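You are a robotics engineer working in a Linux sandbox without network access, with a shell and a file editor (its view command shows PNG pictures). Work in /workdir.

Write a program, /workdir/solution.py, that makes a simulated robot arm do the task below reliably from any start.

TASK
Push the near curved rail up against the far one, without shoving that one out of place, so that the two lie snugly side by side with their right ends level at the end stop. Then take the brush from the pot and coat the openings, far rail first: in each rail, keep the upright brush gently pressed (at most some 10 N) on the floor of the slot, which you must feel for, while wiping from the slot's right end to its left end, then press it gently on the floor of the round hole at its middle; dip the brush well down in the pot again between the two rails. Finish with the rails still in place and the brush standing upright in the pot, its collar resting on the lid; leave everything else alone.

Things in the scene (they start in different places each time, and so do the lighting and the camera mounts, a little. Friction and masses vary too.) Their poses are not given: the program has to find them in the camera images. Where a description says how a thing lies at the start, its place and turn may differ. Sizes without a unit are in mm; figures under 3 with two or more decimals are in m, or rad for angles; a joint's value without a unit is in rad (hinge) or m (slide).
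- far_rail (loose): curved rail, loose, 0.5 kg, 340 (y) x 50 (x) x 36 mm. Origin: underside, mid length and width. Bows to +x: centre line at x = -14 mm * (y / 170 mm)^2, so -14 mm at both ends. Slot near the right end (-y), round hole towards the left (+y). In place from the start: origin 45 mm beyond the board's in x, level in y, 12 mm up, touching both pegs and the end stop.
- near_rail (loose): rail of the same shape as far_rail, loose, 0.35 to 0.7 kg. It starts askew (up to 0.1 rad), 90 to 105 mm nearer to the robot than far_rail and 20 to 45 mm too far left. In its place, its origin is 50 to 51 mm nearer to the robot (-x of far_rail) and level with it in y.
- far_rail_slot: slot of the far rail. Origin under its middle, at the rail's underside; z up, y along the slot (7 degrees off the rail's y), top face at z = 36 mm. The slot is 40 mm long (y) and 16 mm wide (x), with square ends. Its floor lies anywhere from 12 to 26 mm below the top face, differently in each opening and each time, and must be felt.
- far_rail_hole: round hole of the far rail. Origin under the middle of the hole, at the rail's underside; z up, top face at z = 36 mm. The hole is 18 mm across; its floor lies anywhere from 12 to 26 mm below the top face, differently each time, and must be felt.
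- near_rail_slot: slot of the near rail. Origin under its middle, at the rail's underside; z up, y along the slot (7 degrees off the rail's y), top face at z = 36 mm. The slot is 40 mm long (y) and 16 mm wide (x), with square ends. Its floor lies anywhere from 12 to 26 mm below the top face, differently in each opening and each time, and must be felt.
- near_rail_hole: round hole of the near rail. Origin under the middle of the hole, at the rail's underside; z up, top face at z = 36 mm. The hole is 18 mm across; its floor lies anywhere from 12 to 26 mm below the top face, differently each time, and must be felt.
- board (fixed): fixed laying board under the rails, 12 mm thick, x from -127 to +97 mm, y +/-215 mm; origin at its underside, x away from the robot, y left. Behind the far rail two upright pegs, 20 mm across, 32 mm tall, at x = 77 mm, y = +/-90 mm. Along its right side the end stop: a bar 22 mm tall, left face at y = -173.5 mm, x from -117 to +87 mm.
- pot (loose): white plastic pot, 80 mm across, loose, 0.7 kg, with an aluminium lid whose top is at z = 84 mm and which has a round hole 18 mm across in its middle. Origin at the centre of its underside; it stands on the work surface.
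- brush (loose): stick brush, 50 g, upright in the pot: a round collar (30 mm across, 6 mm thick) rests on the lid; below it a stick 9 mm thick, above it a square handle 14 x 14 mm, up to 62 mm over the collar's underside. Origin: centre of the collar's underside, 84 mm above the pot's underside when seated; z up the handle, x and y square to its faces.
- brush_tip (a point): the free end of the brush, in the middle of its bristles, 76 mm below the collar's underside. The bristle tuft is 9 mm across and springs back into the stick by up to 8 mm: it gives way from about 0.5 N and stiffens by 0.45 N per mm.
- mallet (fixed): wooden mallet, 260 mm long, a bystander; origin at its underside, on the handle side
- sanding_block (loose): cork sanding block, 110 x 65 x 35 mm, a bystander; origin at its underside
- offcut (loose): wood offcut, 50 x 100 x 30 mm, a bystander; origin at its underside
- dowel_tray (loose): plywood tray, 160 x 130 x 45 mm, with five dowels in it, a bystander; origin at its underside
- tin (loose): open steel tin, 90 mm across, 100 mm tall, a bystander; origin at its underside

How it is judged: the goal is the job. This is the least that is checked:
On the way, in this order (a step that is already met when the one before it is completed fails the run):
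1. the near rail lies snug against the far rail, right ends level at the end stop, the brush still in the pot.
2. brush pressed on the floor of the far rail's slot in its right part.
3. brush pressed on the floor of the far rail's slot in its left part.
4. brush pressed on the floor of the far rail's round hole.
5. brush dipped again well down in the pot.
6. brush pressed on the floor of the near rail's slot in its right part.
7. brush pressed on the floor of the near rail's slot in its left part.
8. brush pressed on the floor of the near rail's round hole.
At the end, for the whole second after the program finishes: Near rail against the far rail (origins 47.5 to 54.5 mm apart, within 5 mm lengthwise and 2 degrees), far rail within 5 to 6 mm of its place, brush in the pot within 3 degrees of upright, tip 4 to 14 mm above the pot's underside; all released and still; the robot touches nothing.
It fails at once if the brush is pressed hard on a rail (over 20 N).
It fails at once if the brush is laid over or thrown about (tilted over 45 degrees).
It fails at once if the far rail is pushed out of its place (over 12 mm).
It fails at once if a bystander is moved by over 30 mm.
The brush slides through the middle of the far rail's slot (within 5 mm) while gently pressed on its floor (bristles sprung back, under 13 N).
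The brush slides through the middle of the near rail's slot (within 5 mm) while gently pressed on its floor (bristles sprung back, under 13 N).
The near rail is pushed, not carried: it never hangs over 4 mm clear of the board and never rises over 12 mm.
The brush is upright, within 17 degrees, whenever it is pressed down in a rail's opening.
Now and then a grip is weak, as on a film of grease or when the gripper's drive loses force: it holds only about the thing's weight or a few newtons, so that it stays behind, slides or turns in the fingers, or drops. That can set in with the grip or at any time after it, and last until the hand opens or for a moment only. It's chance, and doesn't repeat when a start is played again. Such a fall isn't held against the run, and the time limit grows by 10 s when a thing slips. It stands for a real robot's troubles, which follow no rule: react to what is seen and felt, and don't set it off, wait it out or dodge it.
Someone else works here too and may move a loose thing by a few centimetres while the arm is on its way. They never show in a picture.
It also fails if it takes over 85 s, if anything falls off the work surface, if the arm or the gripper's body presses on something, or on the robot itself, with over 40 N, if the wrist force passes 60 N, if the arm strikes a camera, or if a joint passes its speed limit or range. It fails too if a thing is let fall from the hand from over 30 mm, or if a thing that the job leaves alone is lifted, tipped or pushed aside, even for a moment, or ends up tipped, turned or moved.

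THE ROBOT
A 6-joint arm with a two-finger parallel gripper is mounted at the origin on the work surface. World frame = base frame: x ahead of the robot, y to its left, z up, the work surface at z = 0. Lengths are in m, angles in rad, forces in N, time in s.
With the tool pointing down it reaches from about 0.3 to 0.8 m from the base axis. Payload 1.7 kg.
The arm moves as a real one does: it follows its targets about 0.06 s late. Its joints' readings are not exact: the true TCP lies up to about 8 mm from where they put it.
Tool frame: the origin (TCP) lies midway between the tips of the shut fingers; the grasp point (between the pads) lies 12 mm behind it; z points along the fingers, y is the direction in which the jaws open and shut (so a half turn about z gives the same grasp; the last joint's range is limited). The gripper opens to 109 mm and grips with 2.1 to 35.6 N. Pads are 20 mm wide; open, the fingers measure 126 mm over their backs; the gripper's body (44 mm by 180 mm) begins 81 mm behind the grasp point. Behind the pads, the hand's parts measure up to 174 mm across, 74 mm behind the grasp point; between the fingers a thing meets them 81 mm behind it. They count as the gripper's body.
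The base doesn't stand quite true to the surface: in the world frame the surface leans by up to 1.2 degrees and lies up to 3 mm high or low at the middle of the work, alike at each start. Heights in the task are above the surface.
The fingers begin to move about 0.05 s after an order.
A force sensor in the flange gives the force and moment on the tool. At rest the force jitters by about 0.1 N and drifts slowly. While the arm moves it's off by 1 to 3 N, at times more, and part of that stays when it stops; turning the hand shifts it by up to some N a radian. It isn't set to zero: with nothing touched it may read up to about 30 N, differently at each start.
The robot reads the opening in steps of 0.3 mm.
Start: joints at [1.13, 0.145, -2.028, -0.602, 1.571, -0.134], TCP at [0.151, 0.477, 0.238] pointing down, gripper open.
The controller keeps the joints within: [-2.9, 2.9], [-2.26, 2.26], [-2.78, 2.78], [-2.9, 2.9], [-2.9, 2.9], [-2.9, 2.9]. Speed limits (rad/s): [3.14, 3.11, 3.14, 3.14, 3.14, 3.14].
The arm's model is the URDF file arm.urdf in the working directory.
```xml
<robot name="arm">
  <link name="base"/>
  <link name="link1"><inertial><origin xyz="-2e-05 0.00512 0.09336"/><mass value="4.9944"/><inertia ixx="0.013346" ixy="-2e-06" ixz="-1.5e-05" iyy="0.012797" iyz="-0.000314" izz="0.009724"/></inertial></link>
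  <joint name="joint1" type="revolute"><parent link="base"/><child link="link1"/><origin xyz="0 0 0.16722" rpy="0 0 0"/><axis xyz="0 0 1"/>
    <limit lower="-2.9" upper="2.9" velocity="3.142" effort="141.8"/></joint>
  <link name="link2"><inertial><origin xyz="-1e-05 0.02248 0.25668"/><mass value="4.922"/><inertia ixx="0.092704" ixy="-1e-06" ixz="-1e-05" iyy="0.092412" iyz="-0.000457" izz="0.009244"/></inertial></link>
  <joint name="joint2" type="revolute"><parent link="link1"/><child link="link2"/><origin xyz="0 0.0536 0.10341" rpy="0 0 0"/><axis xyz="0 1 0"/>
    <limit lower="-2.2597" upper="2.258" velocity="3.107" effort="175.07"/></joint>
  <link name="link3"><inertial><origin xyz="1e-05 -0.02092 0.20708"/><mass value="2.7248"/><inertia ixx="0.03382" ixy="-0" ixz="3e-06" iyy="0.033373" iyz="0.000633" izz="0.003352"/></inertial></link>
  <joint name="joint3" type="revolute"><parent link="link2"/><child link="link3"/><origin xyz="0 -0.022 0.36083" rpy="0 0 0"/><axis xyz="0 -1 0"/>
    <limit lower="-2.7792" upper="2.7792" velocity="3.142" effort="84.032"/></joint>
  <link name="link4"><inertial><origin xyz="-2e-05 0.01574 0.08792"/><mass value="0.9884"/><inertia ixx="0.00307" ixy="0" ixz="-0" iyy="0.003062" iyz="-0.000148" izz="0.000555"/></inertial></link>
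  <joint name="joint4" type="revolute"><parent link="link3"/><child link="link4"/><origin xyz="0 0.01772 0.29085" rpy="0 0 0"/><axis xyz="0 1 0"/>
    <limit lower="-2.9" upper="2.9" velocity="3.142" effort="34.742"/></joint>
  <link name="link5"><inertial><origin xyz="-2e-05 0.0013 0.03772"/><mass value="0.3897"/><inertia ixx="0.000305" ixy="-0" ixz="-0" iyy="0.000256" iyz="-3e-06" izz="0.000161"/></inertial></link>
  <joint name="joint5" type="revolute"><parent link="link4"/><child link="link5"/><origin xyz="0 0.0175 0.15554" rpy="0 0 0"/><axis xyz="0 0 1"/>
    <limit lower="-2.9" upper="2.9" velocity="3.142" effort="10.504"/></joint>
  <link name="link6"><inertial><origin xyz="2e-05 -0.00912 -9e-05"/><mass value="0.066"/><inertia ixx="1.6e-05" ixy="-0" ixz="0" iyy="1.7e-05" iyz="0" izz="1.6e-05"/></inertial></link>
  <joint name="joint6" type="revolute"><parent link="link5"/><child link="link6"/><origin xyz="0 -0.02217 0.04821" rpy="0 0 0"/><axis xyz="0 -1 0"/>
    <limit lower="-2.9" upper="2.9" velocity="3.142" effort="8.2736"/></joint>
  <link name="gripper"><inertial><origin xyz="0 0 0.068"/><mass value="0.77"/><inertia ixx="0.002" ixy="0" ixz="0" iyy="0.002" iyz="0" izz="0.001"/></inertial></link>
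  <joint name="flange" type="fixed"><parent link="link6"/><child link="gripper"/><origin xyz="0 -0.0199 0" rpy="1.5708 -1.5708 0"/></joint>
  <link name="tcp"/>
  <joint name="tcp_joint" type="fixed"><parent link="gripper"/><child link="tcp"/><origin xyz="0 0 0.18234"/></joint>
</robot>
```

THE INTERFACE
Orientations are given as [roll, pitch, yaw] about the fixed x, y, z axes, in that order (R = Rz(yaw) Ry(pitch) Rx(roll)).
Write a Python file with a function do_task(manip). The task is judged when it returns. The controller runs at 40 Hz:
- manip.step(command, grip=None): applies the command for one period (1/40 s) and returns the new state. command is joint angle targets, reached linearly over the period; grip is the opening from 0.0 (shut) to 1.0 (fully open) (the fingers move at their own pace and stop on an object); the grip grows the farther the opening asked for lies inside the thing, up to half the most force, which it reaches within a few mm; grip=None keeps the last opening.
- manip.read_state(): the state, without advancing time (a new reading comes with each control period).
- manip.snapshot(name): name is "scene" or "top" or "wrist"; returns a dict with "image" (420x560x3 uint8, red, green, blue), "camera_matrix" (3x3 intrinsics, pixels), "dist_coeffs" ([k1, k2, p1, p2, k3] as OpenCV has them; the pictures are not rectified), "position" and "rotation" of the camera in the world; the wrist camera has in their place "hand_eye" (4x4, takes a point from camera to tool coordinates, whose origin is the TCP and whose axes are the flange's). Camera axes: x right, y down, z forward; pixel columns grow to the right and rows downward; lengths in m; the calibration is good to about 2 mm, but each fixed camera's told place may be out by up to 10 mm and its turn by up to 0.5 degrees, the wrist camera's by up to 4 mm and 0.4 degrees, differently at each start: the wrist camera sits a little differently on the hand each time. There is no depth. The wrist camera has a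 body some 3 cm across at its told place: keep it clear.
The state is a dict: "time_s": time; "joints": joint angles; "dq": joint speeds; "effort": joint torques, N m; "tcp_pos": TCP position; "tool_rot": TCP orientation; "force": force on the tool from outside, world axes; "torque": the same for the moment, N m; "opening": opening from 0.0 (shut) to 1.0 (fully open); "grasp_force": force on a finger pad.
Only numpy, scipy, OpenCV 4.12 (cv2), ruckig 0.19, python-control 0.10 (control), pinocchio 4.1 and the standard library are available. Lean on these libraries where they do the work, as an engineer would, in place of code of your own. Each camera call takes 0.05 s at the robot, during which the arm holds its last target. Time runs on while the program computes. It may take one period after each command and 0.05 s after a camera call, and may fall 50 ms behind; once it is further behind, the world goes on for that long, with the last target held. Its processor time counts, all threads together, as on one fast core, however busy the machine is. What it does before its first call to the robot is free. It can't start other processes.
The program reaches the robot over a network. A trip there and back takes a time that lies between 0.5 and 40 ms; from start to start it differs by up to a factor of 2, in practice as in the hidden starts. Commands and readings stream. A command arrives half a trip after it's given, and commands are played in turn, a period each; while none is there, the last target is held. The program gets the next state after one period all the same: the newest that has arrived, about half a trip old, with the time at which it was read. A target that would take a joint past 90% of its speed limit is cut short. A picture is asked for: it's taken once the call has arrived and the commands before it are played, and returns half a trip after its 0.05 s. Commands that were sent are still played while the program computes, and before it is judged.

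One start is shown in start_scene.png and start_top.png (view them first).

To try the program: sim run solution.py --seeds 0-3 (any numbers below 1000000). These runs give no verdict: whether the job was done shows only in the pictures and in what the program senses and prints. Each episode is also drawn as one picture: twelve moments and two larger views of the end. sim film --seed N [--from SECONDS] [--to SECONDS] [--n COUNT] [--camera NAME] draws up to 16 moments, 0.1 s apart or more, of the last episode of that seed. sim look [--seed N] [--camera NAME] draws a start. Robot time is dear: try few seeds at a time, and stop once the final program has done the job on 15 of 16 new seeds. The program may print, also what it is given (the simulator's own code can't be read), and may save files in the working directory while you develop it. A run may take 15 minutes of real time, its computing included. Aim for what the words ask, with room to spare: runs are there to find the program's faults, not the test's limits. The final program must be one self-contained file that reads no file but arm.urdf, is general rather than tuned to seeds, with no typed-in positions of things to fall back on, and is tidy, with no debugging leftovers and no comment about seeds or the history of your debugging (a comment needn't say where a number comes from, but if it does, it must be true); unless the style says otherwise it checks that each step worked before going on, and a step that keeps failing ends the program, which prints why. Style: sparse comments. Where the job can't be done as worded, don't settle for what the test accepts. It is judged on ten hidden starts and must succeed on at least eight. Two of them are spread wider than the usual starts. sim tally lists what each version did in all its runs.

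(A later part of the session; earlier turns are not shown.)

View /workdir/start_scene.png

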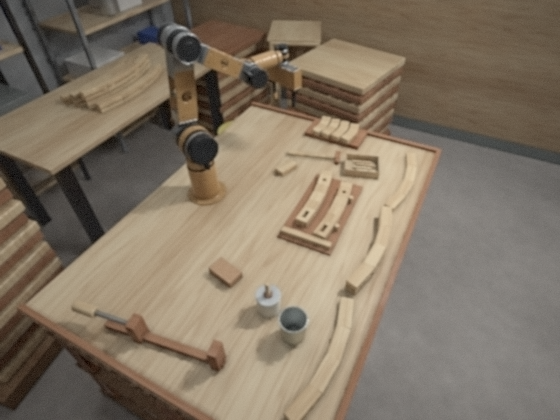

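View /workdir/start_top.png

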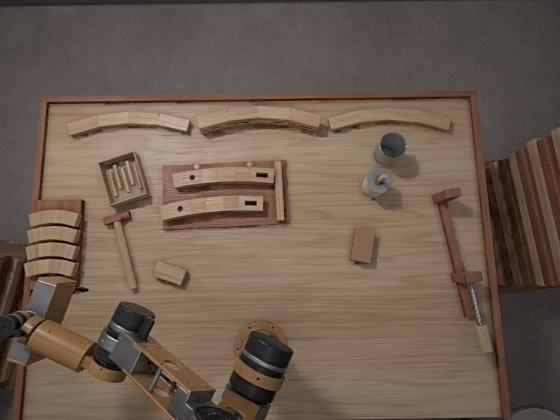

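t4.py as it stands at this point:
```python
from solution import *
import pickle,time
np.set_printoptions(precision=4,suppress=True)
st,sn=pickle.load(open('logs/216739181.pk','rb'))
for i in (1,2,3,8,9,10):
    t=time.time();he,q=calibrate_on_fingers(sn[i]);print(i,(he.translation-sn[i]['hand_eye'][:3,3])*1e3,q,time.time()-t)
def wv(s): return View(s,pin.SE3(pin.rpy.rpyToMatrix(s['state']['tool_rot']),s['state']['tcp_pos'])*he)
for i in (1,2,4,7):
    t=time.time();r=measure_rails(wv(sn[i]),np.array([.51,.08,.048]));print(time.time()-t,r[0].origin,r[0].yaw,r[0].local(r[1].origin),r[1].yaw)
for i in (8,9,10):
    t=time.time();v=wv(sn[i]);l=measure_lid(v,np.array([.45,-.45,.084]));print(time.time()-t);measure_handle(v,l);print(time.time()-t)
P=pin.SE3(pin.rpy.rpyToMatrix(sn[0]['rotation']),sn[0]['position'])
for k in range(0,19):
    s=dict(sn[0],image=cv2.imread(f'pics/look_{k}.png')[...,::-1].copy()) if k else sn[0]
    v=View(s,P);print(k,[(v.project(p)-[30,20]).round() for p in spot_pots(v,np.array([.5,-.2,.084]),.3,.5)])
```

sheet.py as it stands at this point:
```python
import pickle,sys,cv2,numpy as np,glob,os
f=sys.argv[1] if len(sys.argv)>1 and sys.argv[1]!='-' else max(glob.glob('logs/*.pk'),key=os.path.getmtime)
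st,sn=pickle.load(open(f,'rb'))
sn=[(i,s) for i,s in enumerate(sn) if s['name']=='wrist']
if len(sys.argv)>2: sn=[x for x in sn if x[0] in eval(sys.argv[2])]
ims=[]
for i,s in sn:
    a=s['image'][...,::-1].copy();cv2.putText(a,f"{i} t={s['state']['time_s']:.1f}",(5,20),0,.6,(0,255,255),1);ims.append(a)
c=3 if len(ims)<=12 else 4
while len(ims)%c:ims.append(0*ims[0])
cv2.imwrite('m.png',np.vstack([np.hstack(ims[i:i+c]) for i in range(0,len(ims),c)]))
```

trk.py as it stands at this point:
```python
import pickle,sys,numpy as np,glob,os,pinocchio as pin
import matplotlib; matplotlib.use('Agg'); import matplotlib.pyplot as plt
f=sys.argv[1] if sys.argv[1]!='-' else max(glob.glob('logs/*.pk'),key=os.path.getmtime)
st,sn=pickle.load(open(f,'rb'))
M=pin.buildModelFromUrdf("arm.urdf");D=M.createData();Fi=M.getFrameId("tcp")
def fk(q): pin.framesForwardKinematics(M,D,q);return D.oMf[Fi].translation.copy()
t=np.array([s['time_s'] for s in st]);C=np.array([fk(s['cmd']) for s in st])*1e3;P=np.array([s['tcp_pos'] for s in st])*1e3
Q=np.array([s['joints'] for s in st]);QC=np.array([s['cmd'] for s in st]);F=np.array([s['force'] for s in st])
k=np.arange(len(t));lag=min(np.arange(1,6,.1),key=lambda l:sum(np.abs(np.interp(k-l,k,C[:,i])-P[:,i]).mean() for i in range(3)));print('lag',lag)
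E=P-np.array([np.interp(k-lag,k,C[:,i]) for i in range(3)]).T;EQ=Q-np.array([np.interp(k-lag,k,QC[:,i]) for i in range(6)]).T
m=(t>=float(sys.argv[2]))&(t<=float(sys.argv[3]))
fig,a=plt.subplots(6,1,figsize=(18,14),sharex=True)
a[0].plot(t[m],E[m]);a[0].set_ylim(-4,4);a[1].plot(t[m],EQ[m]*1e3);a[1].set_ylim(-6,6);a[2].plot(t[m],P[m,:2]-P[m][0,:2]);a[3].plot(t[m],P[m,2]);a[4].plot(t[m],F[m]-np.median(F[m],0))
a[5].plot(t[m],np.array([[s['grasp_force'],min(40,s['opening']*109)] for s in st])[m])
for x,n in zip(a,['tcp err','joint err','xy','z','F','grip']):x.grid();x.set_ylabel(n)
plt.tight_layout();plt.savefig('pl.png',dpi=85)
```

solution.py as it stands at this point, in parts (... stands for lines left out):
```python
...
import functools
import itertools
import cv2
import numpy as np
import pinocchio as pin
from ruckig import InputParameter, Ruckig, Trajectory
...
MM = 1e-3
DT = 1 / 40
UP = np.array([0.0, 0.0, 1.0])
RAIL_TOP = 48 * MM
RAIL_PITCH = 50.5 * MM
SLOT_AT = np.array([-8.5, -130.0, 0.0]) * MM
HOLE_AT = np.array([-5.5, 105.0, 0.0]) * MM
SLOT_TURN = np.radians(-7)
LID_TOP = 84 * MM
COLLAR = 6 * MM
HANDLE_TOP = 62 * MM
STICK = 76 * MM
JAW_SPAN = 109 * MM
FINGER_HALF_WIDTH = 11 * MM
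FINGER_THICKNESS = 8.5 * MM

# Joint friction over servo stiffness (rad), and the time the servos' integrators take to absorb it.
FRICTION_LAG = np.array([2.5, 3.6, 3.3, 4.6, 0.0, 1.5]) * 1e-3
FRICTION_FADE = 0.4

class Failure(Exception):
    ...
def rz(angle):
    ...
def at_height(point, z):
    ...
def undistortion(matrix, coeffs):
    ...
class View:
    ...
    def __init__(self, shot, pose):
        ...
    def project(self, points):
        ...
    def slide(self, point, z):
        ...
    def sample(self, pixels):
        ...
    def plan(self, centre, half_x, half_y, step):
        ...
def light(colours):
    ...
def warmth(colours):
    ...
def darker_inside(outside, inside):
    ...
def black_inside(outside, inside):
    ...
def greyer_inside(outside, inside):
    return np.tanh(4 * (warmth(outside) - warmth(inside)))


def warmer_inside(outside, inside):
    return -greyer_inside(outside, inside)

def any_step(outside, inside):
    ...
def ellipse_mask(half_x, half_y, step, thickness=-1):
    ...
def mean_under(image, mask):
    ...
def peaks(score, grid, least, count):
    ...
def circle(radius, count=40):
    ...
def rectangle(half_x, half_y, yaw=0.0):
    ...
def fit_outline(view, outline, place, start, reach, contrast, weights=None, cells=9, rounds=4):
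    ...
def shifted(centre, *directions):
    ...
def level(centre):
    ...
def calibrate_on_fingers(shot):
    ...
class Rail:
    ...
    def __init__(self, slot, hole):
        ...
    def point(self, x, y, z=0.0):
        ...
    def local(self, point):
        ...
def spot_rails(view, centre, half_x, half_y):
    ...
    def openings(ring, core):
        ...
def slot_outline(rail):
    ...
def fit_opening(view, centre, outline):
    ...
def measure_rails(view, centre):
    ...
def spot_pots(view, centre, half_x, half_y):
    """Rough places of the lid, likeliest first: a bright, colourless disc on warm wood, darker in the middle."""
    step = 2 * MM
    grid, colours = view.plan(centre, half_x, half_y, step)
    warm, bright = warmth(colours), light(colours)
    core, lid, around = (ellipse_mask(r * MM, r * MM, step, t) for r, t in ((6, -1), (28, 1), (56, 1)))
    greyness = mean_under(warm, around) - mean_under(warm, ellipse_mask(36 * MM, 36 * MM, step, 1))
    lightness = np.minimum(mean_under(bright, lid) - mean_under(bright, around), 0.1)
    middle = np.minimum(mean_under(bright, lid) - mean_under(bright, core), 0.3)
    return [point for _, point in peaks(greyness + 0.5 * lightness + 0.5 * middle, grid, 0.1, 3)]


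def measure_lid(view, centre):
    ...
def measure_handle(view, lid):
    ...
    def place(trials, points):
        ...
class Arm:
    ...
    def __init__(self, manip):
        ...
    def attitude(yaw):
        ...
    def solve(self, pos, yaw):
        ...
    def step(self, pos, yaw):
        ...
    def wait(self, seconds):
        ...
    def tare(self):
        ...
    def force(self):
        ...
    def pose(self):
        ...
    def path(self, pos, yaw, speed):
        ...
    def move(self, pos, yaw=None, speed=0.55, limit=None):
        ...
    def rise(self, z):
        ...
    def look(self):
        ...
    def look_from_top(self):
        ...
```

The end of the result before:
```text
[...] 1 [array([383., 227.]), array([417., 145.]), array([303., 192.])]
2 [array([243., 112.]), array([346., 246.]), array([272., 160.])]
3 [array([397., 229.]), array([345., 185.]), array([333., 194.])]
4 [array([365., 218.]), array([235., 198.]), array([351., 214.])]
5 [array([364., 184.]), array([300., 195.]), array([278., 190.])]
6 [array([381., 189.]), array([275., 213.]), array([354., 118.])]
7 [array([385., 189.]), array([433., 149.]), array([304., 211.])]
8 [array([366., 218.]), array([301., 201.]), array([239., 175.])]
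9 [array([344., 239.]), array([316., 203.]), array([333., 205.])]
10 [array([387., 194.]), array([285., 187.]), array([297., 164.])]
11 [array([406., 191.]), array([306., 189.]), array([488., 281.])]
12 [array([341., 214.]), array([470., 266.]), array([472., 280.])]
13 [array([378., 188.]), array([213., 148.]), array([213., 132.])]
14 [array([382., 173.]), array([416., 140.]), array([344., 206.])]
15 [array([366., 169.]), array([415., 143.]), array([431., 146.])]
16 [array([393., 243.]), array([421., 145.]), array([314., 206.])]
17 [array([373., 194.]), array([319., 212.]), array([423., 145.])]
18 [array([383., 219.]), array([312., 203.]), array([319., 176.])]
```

```bash
cd /workdir; python - <<'E'
s=open('solution.py').read()
s=s.replace("FINGER_HALF_WIDTH = 11 * MM","FINGER_HALF_WIDTH = 10 * MM")
s=s.replace("""    return np.tanh(4 * (warmth(outside) - warmth(inside)))


def warmer_inside(outside, inside):
    return -greyer_inside(outside, inside)
""","""    return (np.tanh(6 * (warmth(outside) - warmth(inside))) + 0.5 * any_step(outside, inside)) / 1.5


def warmer_inside(outside, inside):
    return greyer_inside(inside, outside)
""")
s=s.replace("""    greyness = mean_under(warm, around) - mean_under(warm, ellipse_mask(36 * MM, 36 * MM, step, 1))
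    lightness = np.minimum(mean_under(bright, lid) - mean_under(bright, around), 0.1)
""","""    greyness = mean_under(warm, around) - mean_under(warm, lid)
    lightness = np.minimum(mean_under(bright, lid) - mean_under(bright, around), 0.0)
""").replace("((6, -1), (28, 1), (56, 1))","((6, -1), (30, 5), (56, 1))").replace("greyness + 0.5 * lightness + 0.5 * middle","greyness + 0.5 * lightness + 0.3 * middle")
s+='''

# ---------------------------------------------------------------- the job

class Job:
    def __init__(self, manip):
        self.arm = Arm(manip)
        self.far = self.near = self.lid = None
        self.tip = None

    def run(self):
        self.survey()
        self.lay_rail()
        self.take_brush()
        self.coat("far")
        self.dip()
        self.coat("near")
        self.put_back()

    def survey(self):
        arm = self.arm
        view = arm.look_from_top()
        arm.hand_eye, quality = calibrate_on_fingers(sh := arm.manip.snapshot("wrist"))
        print("he", (arm.hand_eye.translation - sh["hand_eye"][:3, 3]) * 1e3, quality)  # DBG
        rails = spot_rails(view, np.array([0.55, 0, RAIL_TOP]), 0.27, 0.5)
        self.pots = spot_pots(view, np.array([0.5, -0.1, LID_TOP]), 0.27, 0.55)
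        if rails is None or not self.pots:
            raise Failure("the rails or the pot are not to be seen from the top")
        self.far, self.near = rails

    def inspect_rails(self):
        arm = self.arm
        for attempt in range(3):
            middle = (self.far.origin + self.near.origin) / 2
            arm.rise(middle[2] + 25 * MM)
            arm.move(middle + rz(self.far.yaw) @ [-40 * MM, -12 * MM, 0.13 + 0.04 * attempt], self.far.yaw)
            rails = measure_rails(arm.look(), middle)
            if rails:
                self.far, self.near = rails
                x, y, _ = self.far.local(self.near.origin)
                print(arm.state["time_s"], "far", self.far.origin, self.far.yaw, "near", x, y, self.near.yaw - self.far.yaw)  # DBG
                return -x - RAIL_PITCH, y, self.near.yaw - self.far.yaw
        raise Failure("the wrist camera does not find the rails")

    def lay_rail(self):
        for _ in range(6):
            gap, offset, askew = self.inspect_rails()
            if gap < 1.5 * MM and abs(offset) < 2 * MM and abs(askew) < 0.012:
                return
            if offset < 2 * MM:
                self.push_side(0.0)
            elif gap > 20 * MM or abs(askew) > 0.05:
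                # Out of level, the bows would meet at one end and lever the far rail off its pegs.
                self.push_side(5 * MM + 0.17 * offset, min(0.35 * gap, offset - 5 * MM))
            elif self.push_end(offset):
                self.push_side(0.0)
        raise Failure("the near rail does not come to lie against the far one")

    def lower_beside_rail(self, pos, yaw, grip):
        arm = self.arm
        arm.rise(self.near.origin[2] + 15 * MM)
        arm.grip = grip
        arm.move(at_height(pos, self.near.origin[2] + 15 * MM), yaw)
        while abs(arm.state["opening"] - grip) > 0.03:
            arm.wait(DT)
        arm.wait(0.1)
        arm.tare()
        return arm.move(pos, speed=0.07, limit=7)

    def shove(self, goal, yaw, firm):
        """Push to the goal; if firm, creep on past it until the rail is felt to stop."""
        arm = self.arm
        direction = (goal - arm.pos) / np.linalg.norm(goal - arm.pos)
        if not firm:
            arm.move(goal, yaw, 0.06, limit=14)
        elif arm.move(goal - 3 * MM * direction, yaw, 0.05, limit=14):
            ok = arm.move(goal + 7 * MM * direction, speed=0.012, limit=12)
            print("shove", ok, (arm.state["tcp_pos"] - goal) @ direction, arm.force())  # DBG
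        arm.move(arm.pos - 5 * MM * direction)

    def push_side(self, gap, drift=0.0):
        """Push the near rail's hollow side with both open fingers, up to the given gap."""
        far, near = self.far, self.near
        behind, depth = -26.7 * MM - FINGER_HALF_WIDTH, -18 * MM
        if self.lower_beside_rail(near.point(behind - 9 * MM, 0, depth), near.yaw, 1.0):
            along = far.local(near.point(behind, 0))[1] - max(drift, 0.0)
            self.shove(far.point(behind - RAIL_PITCH - gap, along, depth), far.yaw, firm=gap == 0)

    def push_end(self, offset):
        """Push the near rail's left end with the shut fingers until its right end meets the stop."""
        near = self.near
        line, end, depth = -5 * MM, 171.5 * MM + FINGER_THICKNESS, -15 * MM
        if not self.lower_beside_rail(near.point(line, end + 6 * MM, depth), near.yaw + 0.15, 0.0):
            return False
        travel = rz(self.far.yaw) @ [0, -offset, 0]
        self.shove(near.point(line, end, depth) + travel, None, firm=True)
        self.near = Rail(near.slot + travel, near.hole + travel)
        return True

    def take_brush(self):
        arm = self.arm
        self.lid = self.pots[0]
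        yaw = np.arctan2(self.lid[1], self.lid[0]) / 2
        for _ in range(2):
            arm.move(self.lid + rz(yaw) @ [-45 * MM, 0, 0.11], yaw)
            view = arm.look()
            self.lid = measure_lid(view, self.lid)
        collar, turn = measure_handle(view, self.lid)
        yaw += (turn - yaw + np.pi / 4) % (np.pi / 2) - np.pi / 4
        arm.grip = 0.4
        arm.move(collar + 75 * MM * UP, yaw)
        view = arm.look()
        measure_handle(view, measure_lid(view, self.lid))
        arm.tare()
        arm.move(collar + 3 * MM * UP, speed=0.1, limit=7)
        arm.move(collar - 15 * MM * UP, speed=0.01, limit=3)
        arm.wait(0.1)
        print("lid touch", arm.state["tcp_pos"][2] - self.lid[2])
        arm.move(at_height(arm.pos, arm.state["tcp_pos"][2] + COLLAR + 2 * MM))
        arm.look()
        arm.grip = 0.0
        arm.wait(0.5)
        arm.look()
        self.tip = arm.pose().actInv(collar - (COLLAR + STICK) * UP)
        print(self.tip, arm.state)
        arm.move(arm.pos + 0.11 * UP, speed=0.25)
        arm.look()

    def carry(self, tip, yaw=None, speed=0.55, limit=None):
        yaw = self.arm.yaw if yaw is None else yaw
        return self.arm.move(tip - self.arm.attitude(yaw) @ self.tip, yaw, speed, limit)

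    def tip_now(self):
        return self.arm.pos + self.arm.attitude(self.arm.yaw) @ self.tip

    def press(self, travel=(0, 0, 0), seconds=0.0):
        arm = self.arm
        start = arm.pos.copy()
        n = round(seconds / DT)
        for i in range(1, n + 1):
            pos = start + np.array(travel) * (1 - np.cos(np.pi * i / n)) / 2
            pos[2] = arm.pos[2] + np.clip(0.003 * (arm.force()[2] - 4), -0.01, 0.02) * DT
            arm.step(pos, arm.yaw)

    def coat(self, name):
        arm = self.arm
        rail = getattr(self, name)
        yaw = rail.yaw + SLOT_TURN
        along = rz(yaw)[:, 1]
        for rough, outline, half in ((rail.slot, slot_outline(rail), 12 * MM), (rail.hole, circle(9 * MM), 0)):
            over = rough + rz(yaw) @ [-15 * MM, -half, 20 * MM]
            if self.tip_now()[2] > over[2] + 0.03:
                self.carry(over + 0.04 * UP, yaw)
            self.carry(over, yaw)
            centre, q = fit_opening(arm.look(), rough, outline)
            print(arm.state["time_s"], "opening", (centre - rough) * 1e3, q)
            entry = centre - half * along
            self.carry(entry + 6 * MM * UP)
            arm.look()
            arm.tare()
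            ok = self.carry(entry - 11 * MM * UP, speed=0.03, limit=3.5)
            ok2 = self.carry(entry - 40 * MM * UP, speed=0.015, limit=3)
            self.press(seconds=0.6)
            print(ok, ok2, "depth", (self.tip_now() - centre) * 1e3, arm.force())
            if half:
                self.press(2 * half * along, 1.6)
                self.press(seconds=0.3)
            arm.look()
            self.carry(at_height(self.tip_now(), centre[2] + 20 * MM), speed=0.15)

    def dip(self):
        arm = self.arm
        self.carry(at_height(self.tip_now(), self.lid[2] + 30 * MM))
        self.carry(self.lid + rz(arm.yaw) @ [-40 * MM, 0, 30 * MM])
        self.lid = measure_lid(arm.look(), self.lid)
        self.carry(self.lid + 10 * MM * UP)
        arm.look()
        arm.tare()
        print("dip", self.carry(self.lid - 12 * MM * UP, speed=0.04, limit=3.5))
        print(self.carry(self.lid - 68 * MM * UP, speed=0.12, limit=6))
        arm.look()
        self.carry(self.lid + 30 * MM * UP, speed=0.25)

    def put_back(self):
        pass


def do_task(manip):
    try:
        Job(manip).run()
    except Failure as failure:
        print(f"Stopped: {failure}.")
'''
open('solution.py','w').write(s)
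E
python t4.py | tail -28; cat > go.sh <<'E'
cd /workdir; (cat solution.py; echo "np.set_printoptions(precision=4,suppress=True,legacy='1.25')"; cat harness.py) > dev.py; sim run dev.py --seeds $1
E
sh go.sh 0; python sheet.py
```

View /workdir/m.png

```text
0.08463430404663086
lid [ 0.442 -0.446  0.084] [ 0.4487 -0.446   0.0848] 0.49763054
0.0573728084564209
handle [ 0.0009 -0.0004  0.006 ] 0.6896006 0.5890486225480861 0.41408736
0.08199310302734375
lid [ 0.444 -0.442  0.084] [ 0.4492 -0.4473  0.086 ] 0.5254631
0.052159786224365234
handle [ 0.0004 -0.0011  0.006 ] 0.6941552 0.5890486225480861 0.5165453
0.07148599624633789
0 [array([402., 210.]), array([407., 139.]), array([263., 217.])]
1 [array([383., 227.]), array([414., 145.]), array([304., 195.])]
2 [array([347., 246.]), array([243., 112.]), array([409., 148.])]
3 [array([398., 229.]), array([333., 194.]), array([265., 195.])]
4 [array([366., 218.]), array([406., 145.]), array([235., 198.])]
5 [array([364., 183.]), array([397., 140.]), array([281., 193.])]
6 [array([381., 188.]), array([276., 213.]), array([405., 163.])]
7 [array([386., 189.]), array([431., 149.]), array([289., 220.])]
8 [array([366., 218.]), array([396., 165.]), array([402., 153.])]
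9 [array([345., 238.]), array([321., 205.]), array([385., 141.])]
10 [array([387., 194.]), array([396., 127.]), array([297., 164.])]
11 [array([406., 190.]), array([239., 188.]), array([306., 189.])]
12 [array([341., 214.]), array([470., 268.]), array([392., 144.])]
13 [array([379., 188.]), array([391., 139.]), array([404., 139.])]
14 [array([383., 172.]), array([414., 139.]), array([396., 138.])]
15 [array([366., 168.]), array([417., 143.]), array([429., 145.])]
16 [array([394., 243.]), array([420., 145.]), array([308., 206.])]
17 [array([375., 194.]), array([319., 211.]), array([423., 147.])]
18 [array([383., 219.]), array([314., 202.]), array([392., 153.])]
seed 0: ran (54.34 s, 0.33 s of it while the program computed)
  peaks (forces smoothed over 0.04 s; joint_speed as a share of its limit): {'wrist_N': 20.2, 'joint_speed': 0.52}
  printed:
    he [ 1.7214 -1.8127  0.338 ] 0.78648585
    rails 0.04705554098344372 [0.7, 0.88, 0.85, 0.92] [0.9986986879365432, 1.0013013120634566]
    2.0667 far [0.5553 0.0774 0.0471] -0.057818842231479664 near -0.09682822236285775 0.043489111093731915 -0.049607961107129867
    rails 0.0463072946918644 [0.75, 0.87, 0.84, 0.92] [0.9991353962188114, 1.0008646037811888]
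    6.1583 far [0.5549 0.0769 0.0463] -0.05827603094857722 near -0.062041182747325486 0.03258014475162368 0.0059970340492505325
    shove False 0.003986413799212997 [ 0.8747 13.6273 -1.7908]
    shove False 0.00014599121702576093 [-16.9113   6.1763  14.4601]
    rails 0.04636110912424357 [0.75, 0.88, 0.84, 0.92] [0.9998511631532266, 1.000148836846774]
    14.475 far [0.5545 0.0769 0.0464] -0.06176310663446387 near -0.05033567902528922 -0.0006461384806329576 0.0032208888494352356
    lid [ 0.45  -0.444  0.084] [ 0.4496 -0.4456  0.086 ] 0.5339748
    lid [ 0.4516 -0.4456  0.086 ] [ 0.4491 -0.4456  0.0853] 0.52729183
    handle [ 0.     -0.0004  0.006 ] 0.67233914 0.6217735460229797 0.48416445
    lid [ 0.4431 -0.4416  0.0853] [ 0.4492 -0.4475  0.086 ] 0.5294665
    handle [ 0.0004 -0.0009  0.006 ] 0.71531117 0.6217735460229799 0.55204237
    lid touch -0.0012602143960265683
    [-0.0016  0.0002  0.0855] {'time_s': 21.4667, 'joints': array([-0.8878,  0.7237, -1.7194, -0.8765,  1.5711,  0.0612]), 'dq': array([0.0002, 0.0001, 0.0016, 0.001 , 0.0002, 0.0022]), 'effort': array([  4.8736, -16.9168,  10.3229,  -1.9176,  -0.2422,   0.3412]), 'tcp_pos': array([ 0.4499, -0.447 ,  0.0948]), 'tool_rot': array([-3.141 , -0.0043, -0.9491]), 'force': array([ 4.9682, -5.5173, -0.5809]), 'torque': array([ 0.034 ,  0.0328, -0.078 ]), 'grasp_force': 17.79951810836792, 'opening': 0.127027027027027}
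    24.4167 opening [0.375 1.625 0.   ] 0.860080666345973
    True False depth [ -2.1948 -11.7976 -29.5913] [0.0464 0.8713 3.8841]
    31.5333 opening [ 1.125 -1.75   0.   ] 0.8452114739374141
    True False depth [  0.       0.     -22.4477] [-0.3828 -0.7068  3.5342]
    lid [ 0.4411 -0.4436  0.0853] [ 0.4487 -0.444   0.0863] 0.5254582
    dip True
    True
    42.5667 opening [0.   1.75 0.  ] 0.8748563393089669
    True False depth [ -2.1568 -11.8046 -25.9929] [-0.3927 -0.1639  4.1308]
    49.4083 opening [ 1.375 -1.75   0.   ] 0.8615588034103132
    True False depth [  0.       0.     -22.7358] [-0.669  -0.0109  2.9517]
    log /workdir/logs/217311370.pk t 52.9
seed 0 drawn, picture: /workdir/pics/film_3_0.png
1 run
```

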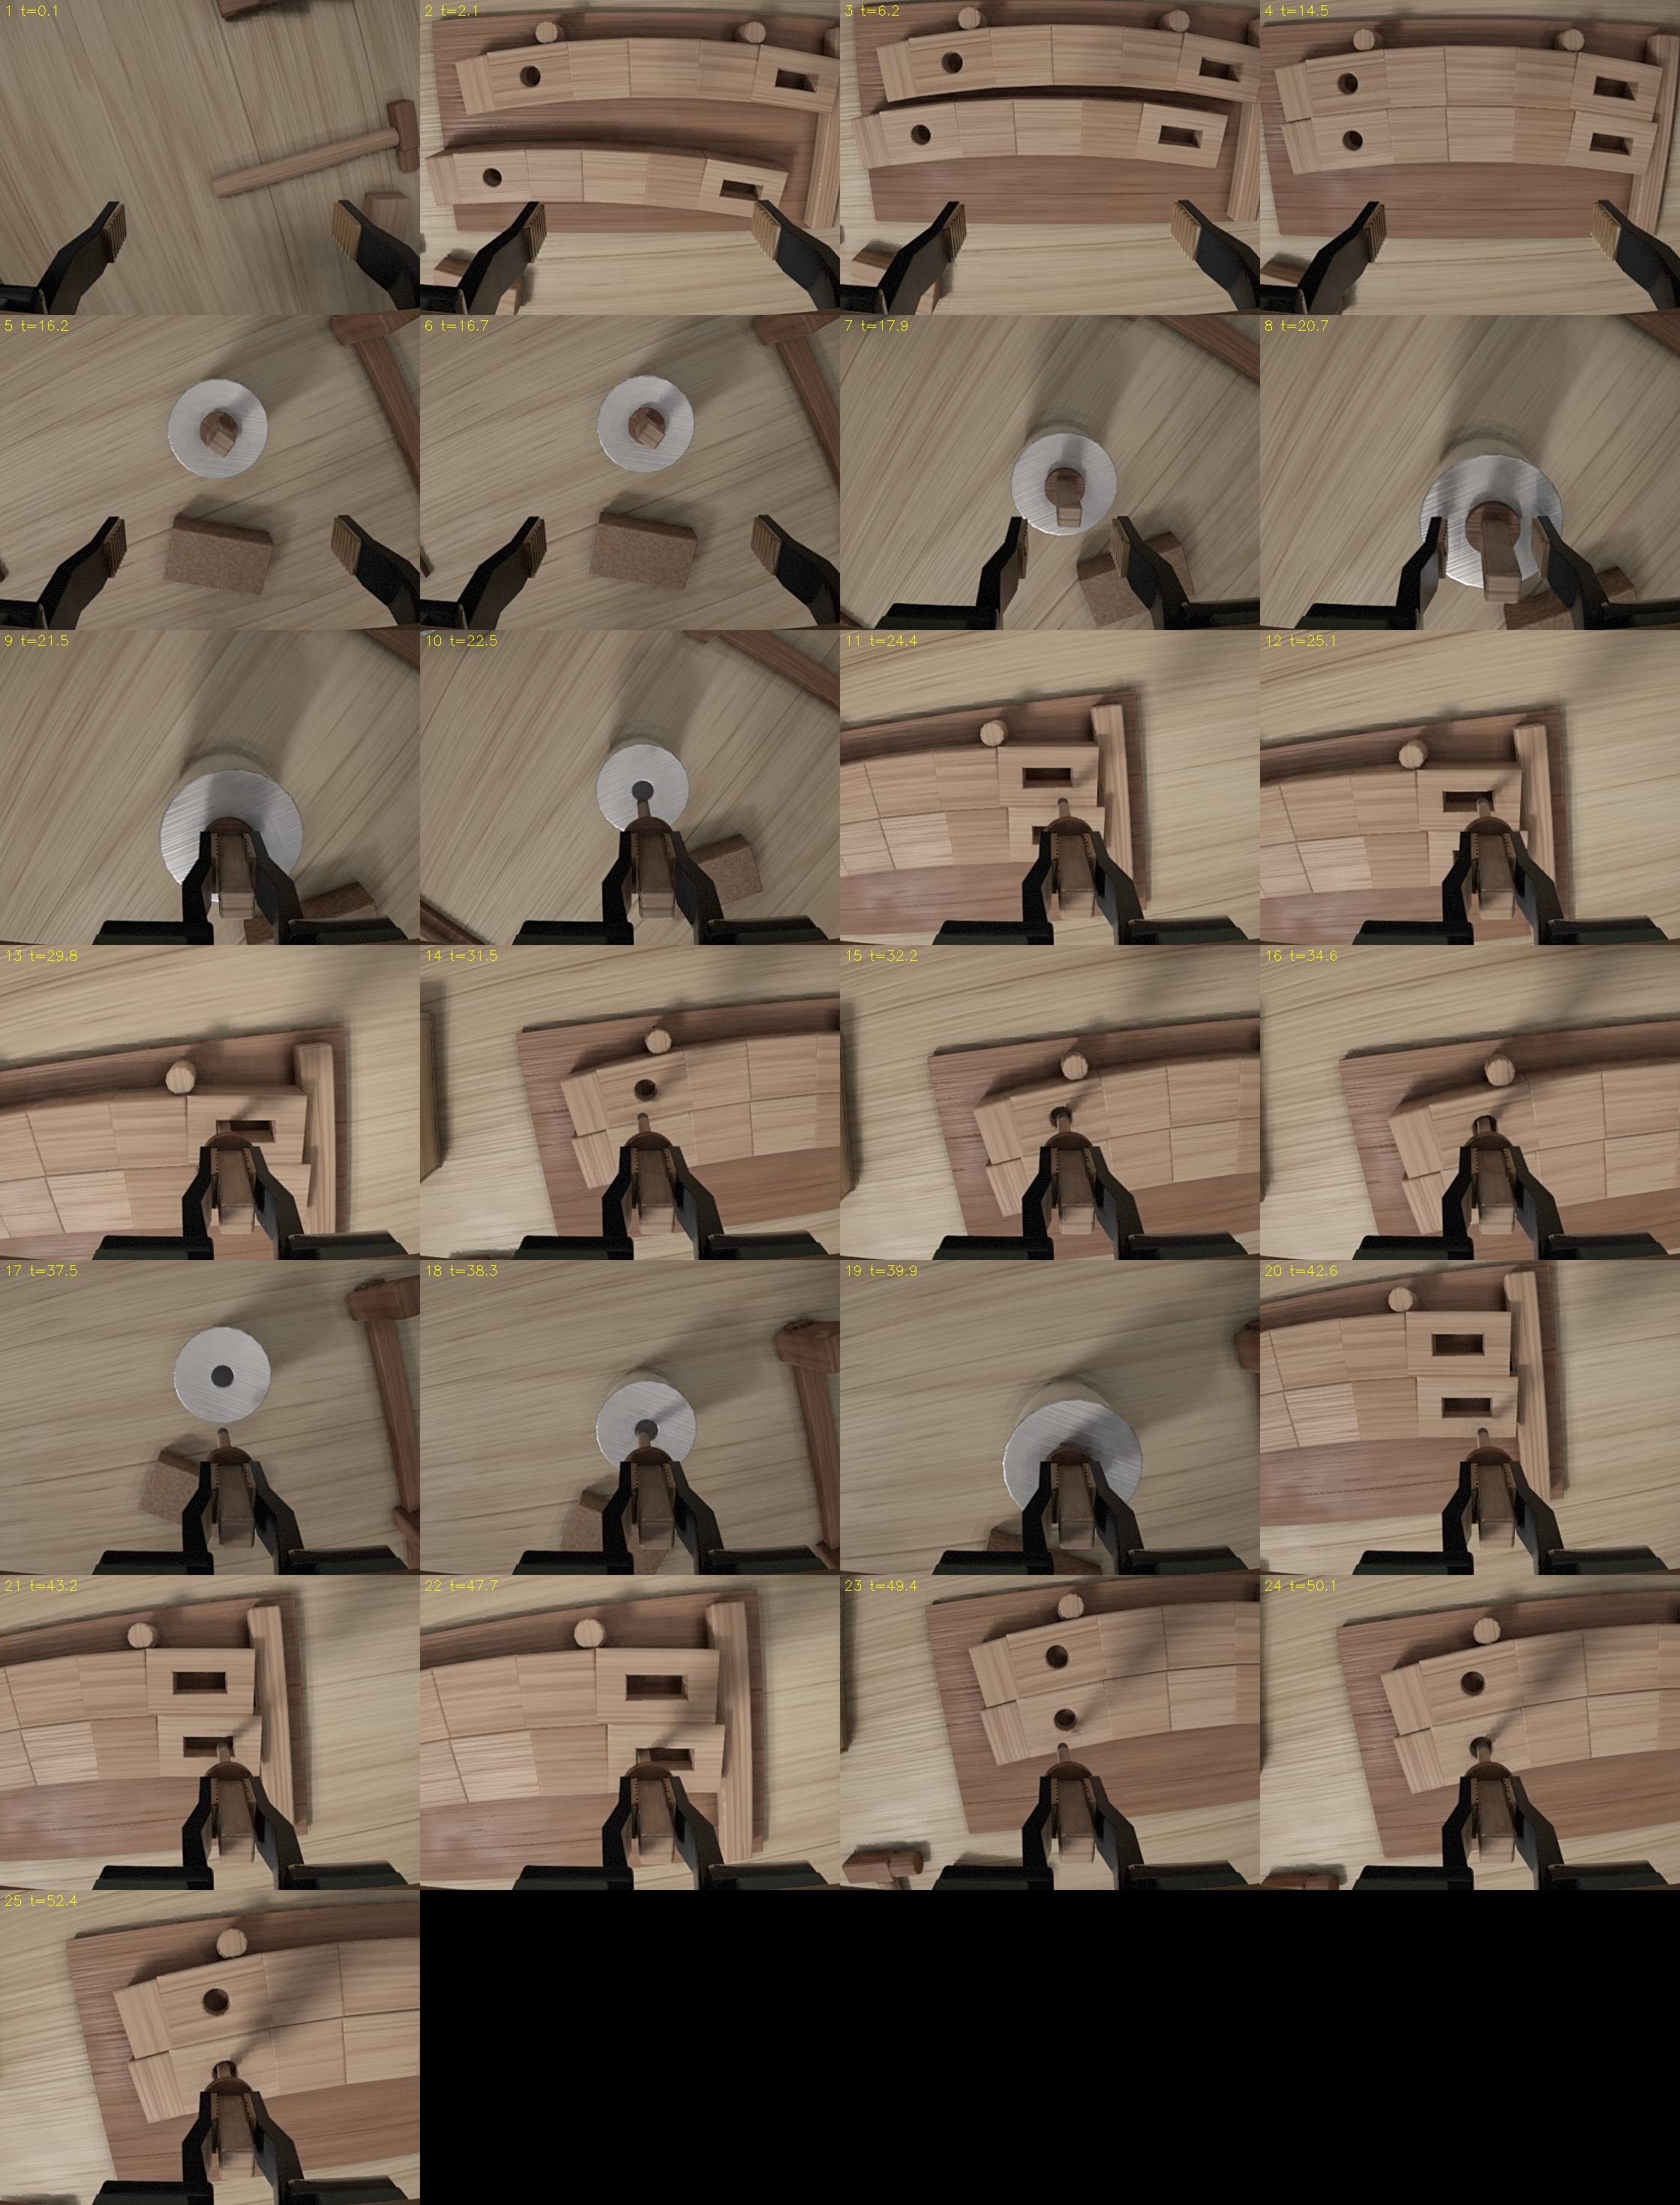

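```bash
cd /workdir; python trk.py - 2 15; cp pl.png pl1.png; python trk.py - 24 36; cat > t5.py <<'E'
from solution import *
import pickle
import matplotlib; matplotlib.use('Agg'); import matplotlib.pyplot as plt
st,sn=pickle.load(open('logs/217311370.pk','rb'))
he,_=calibrate_on_fingers(sn[1])
fig,ax=plt.subplots(2,5,figsize=(18,14))
for a,i in zip(ax.flat,[9,10,11,12,13,14,15,17,18,23]):
    v=View(sn[i],he);a.imshow((v.image*1.3).clip(0,255).astype(np.uint8),interpolation='bicubic');a.set_xlim(285,385);a.set_ylim(420,205)
    tip=np.array([-.0016,.0002,.0855])
    for r,z in((4.5,0),(15,-76),(15,-82)):a.plot(*v.project(circle(r*MM)[0]+tip+[0,0,z*MM]).T,'c.',ms=2)
plt.tight_layout();plt.savefig('z.png',dpi=90)
E
python t5.py
```

View /workdir/pl1.png

View /workdir/pl.png

View /workdir/z.png

```text
lag 2.5000000000000013
lag 2.5000000000000013
```

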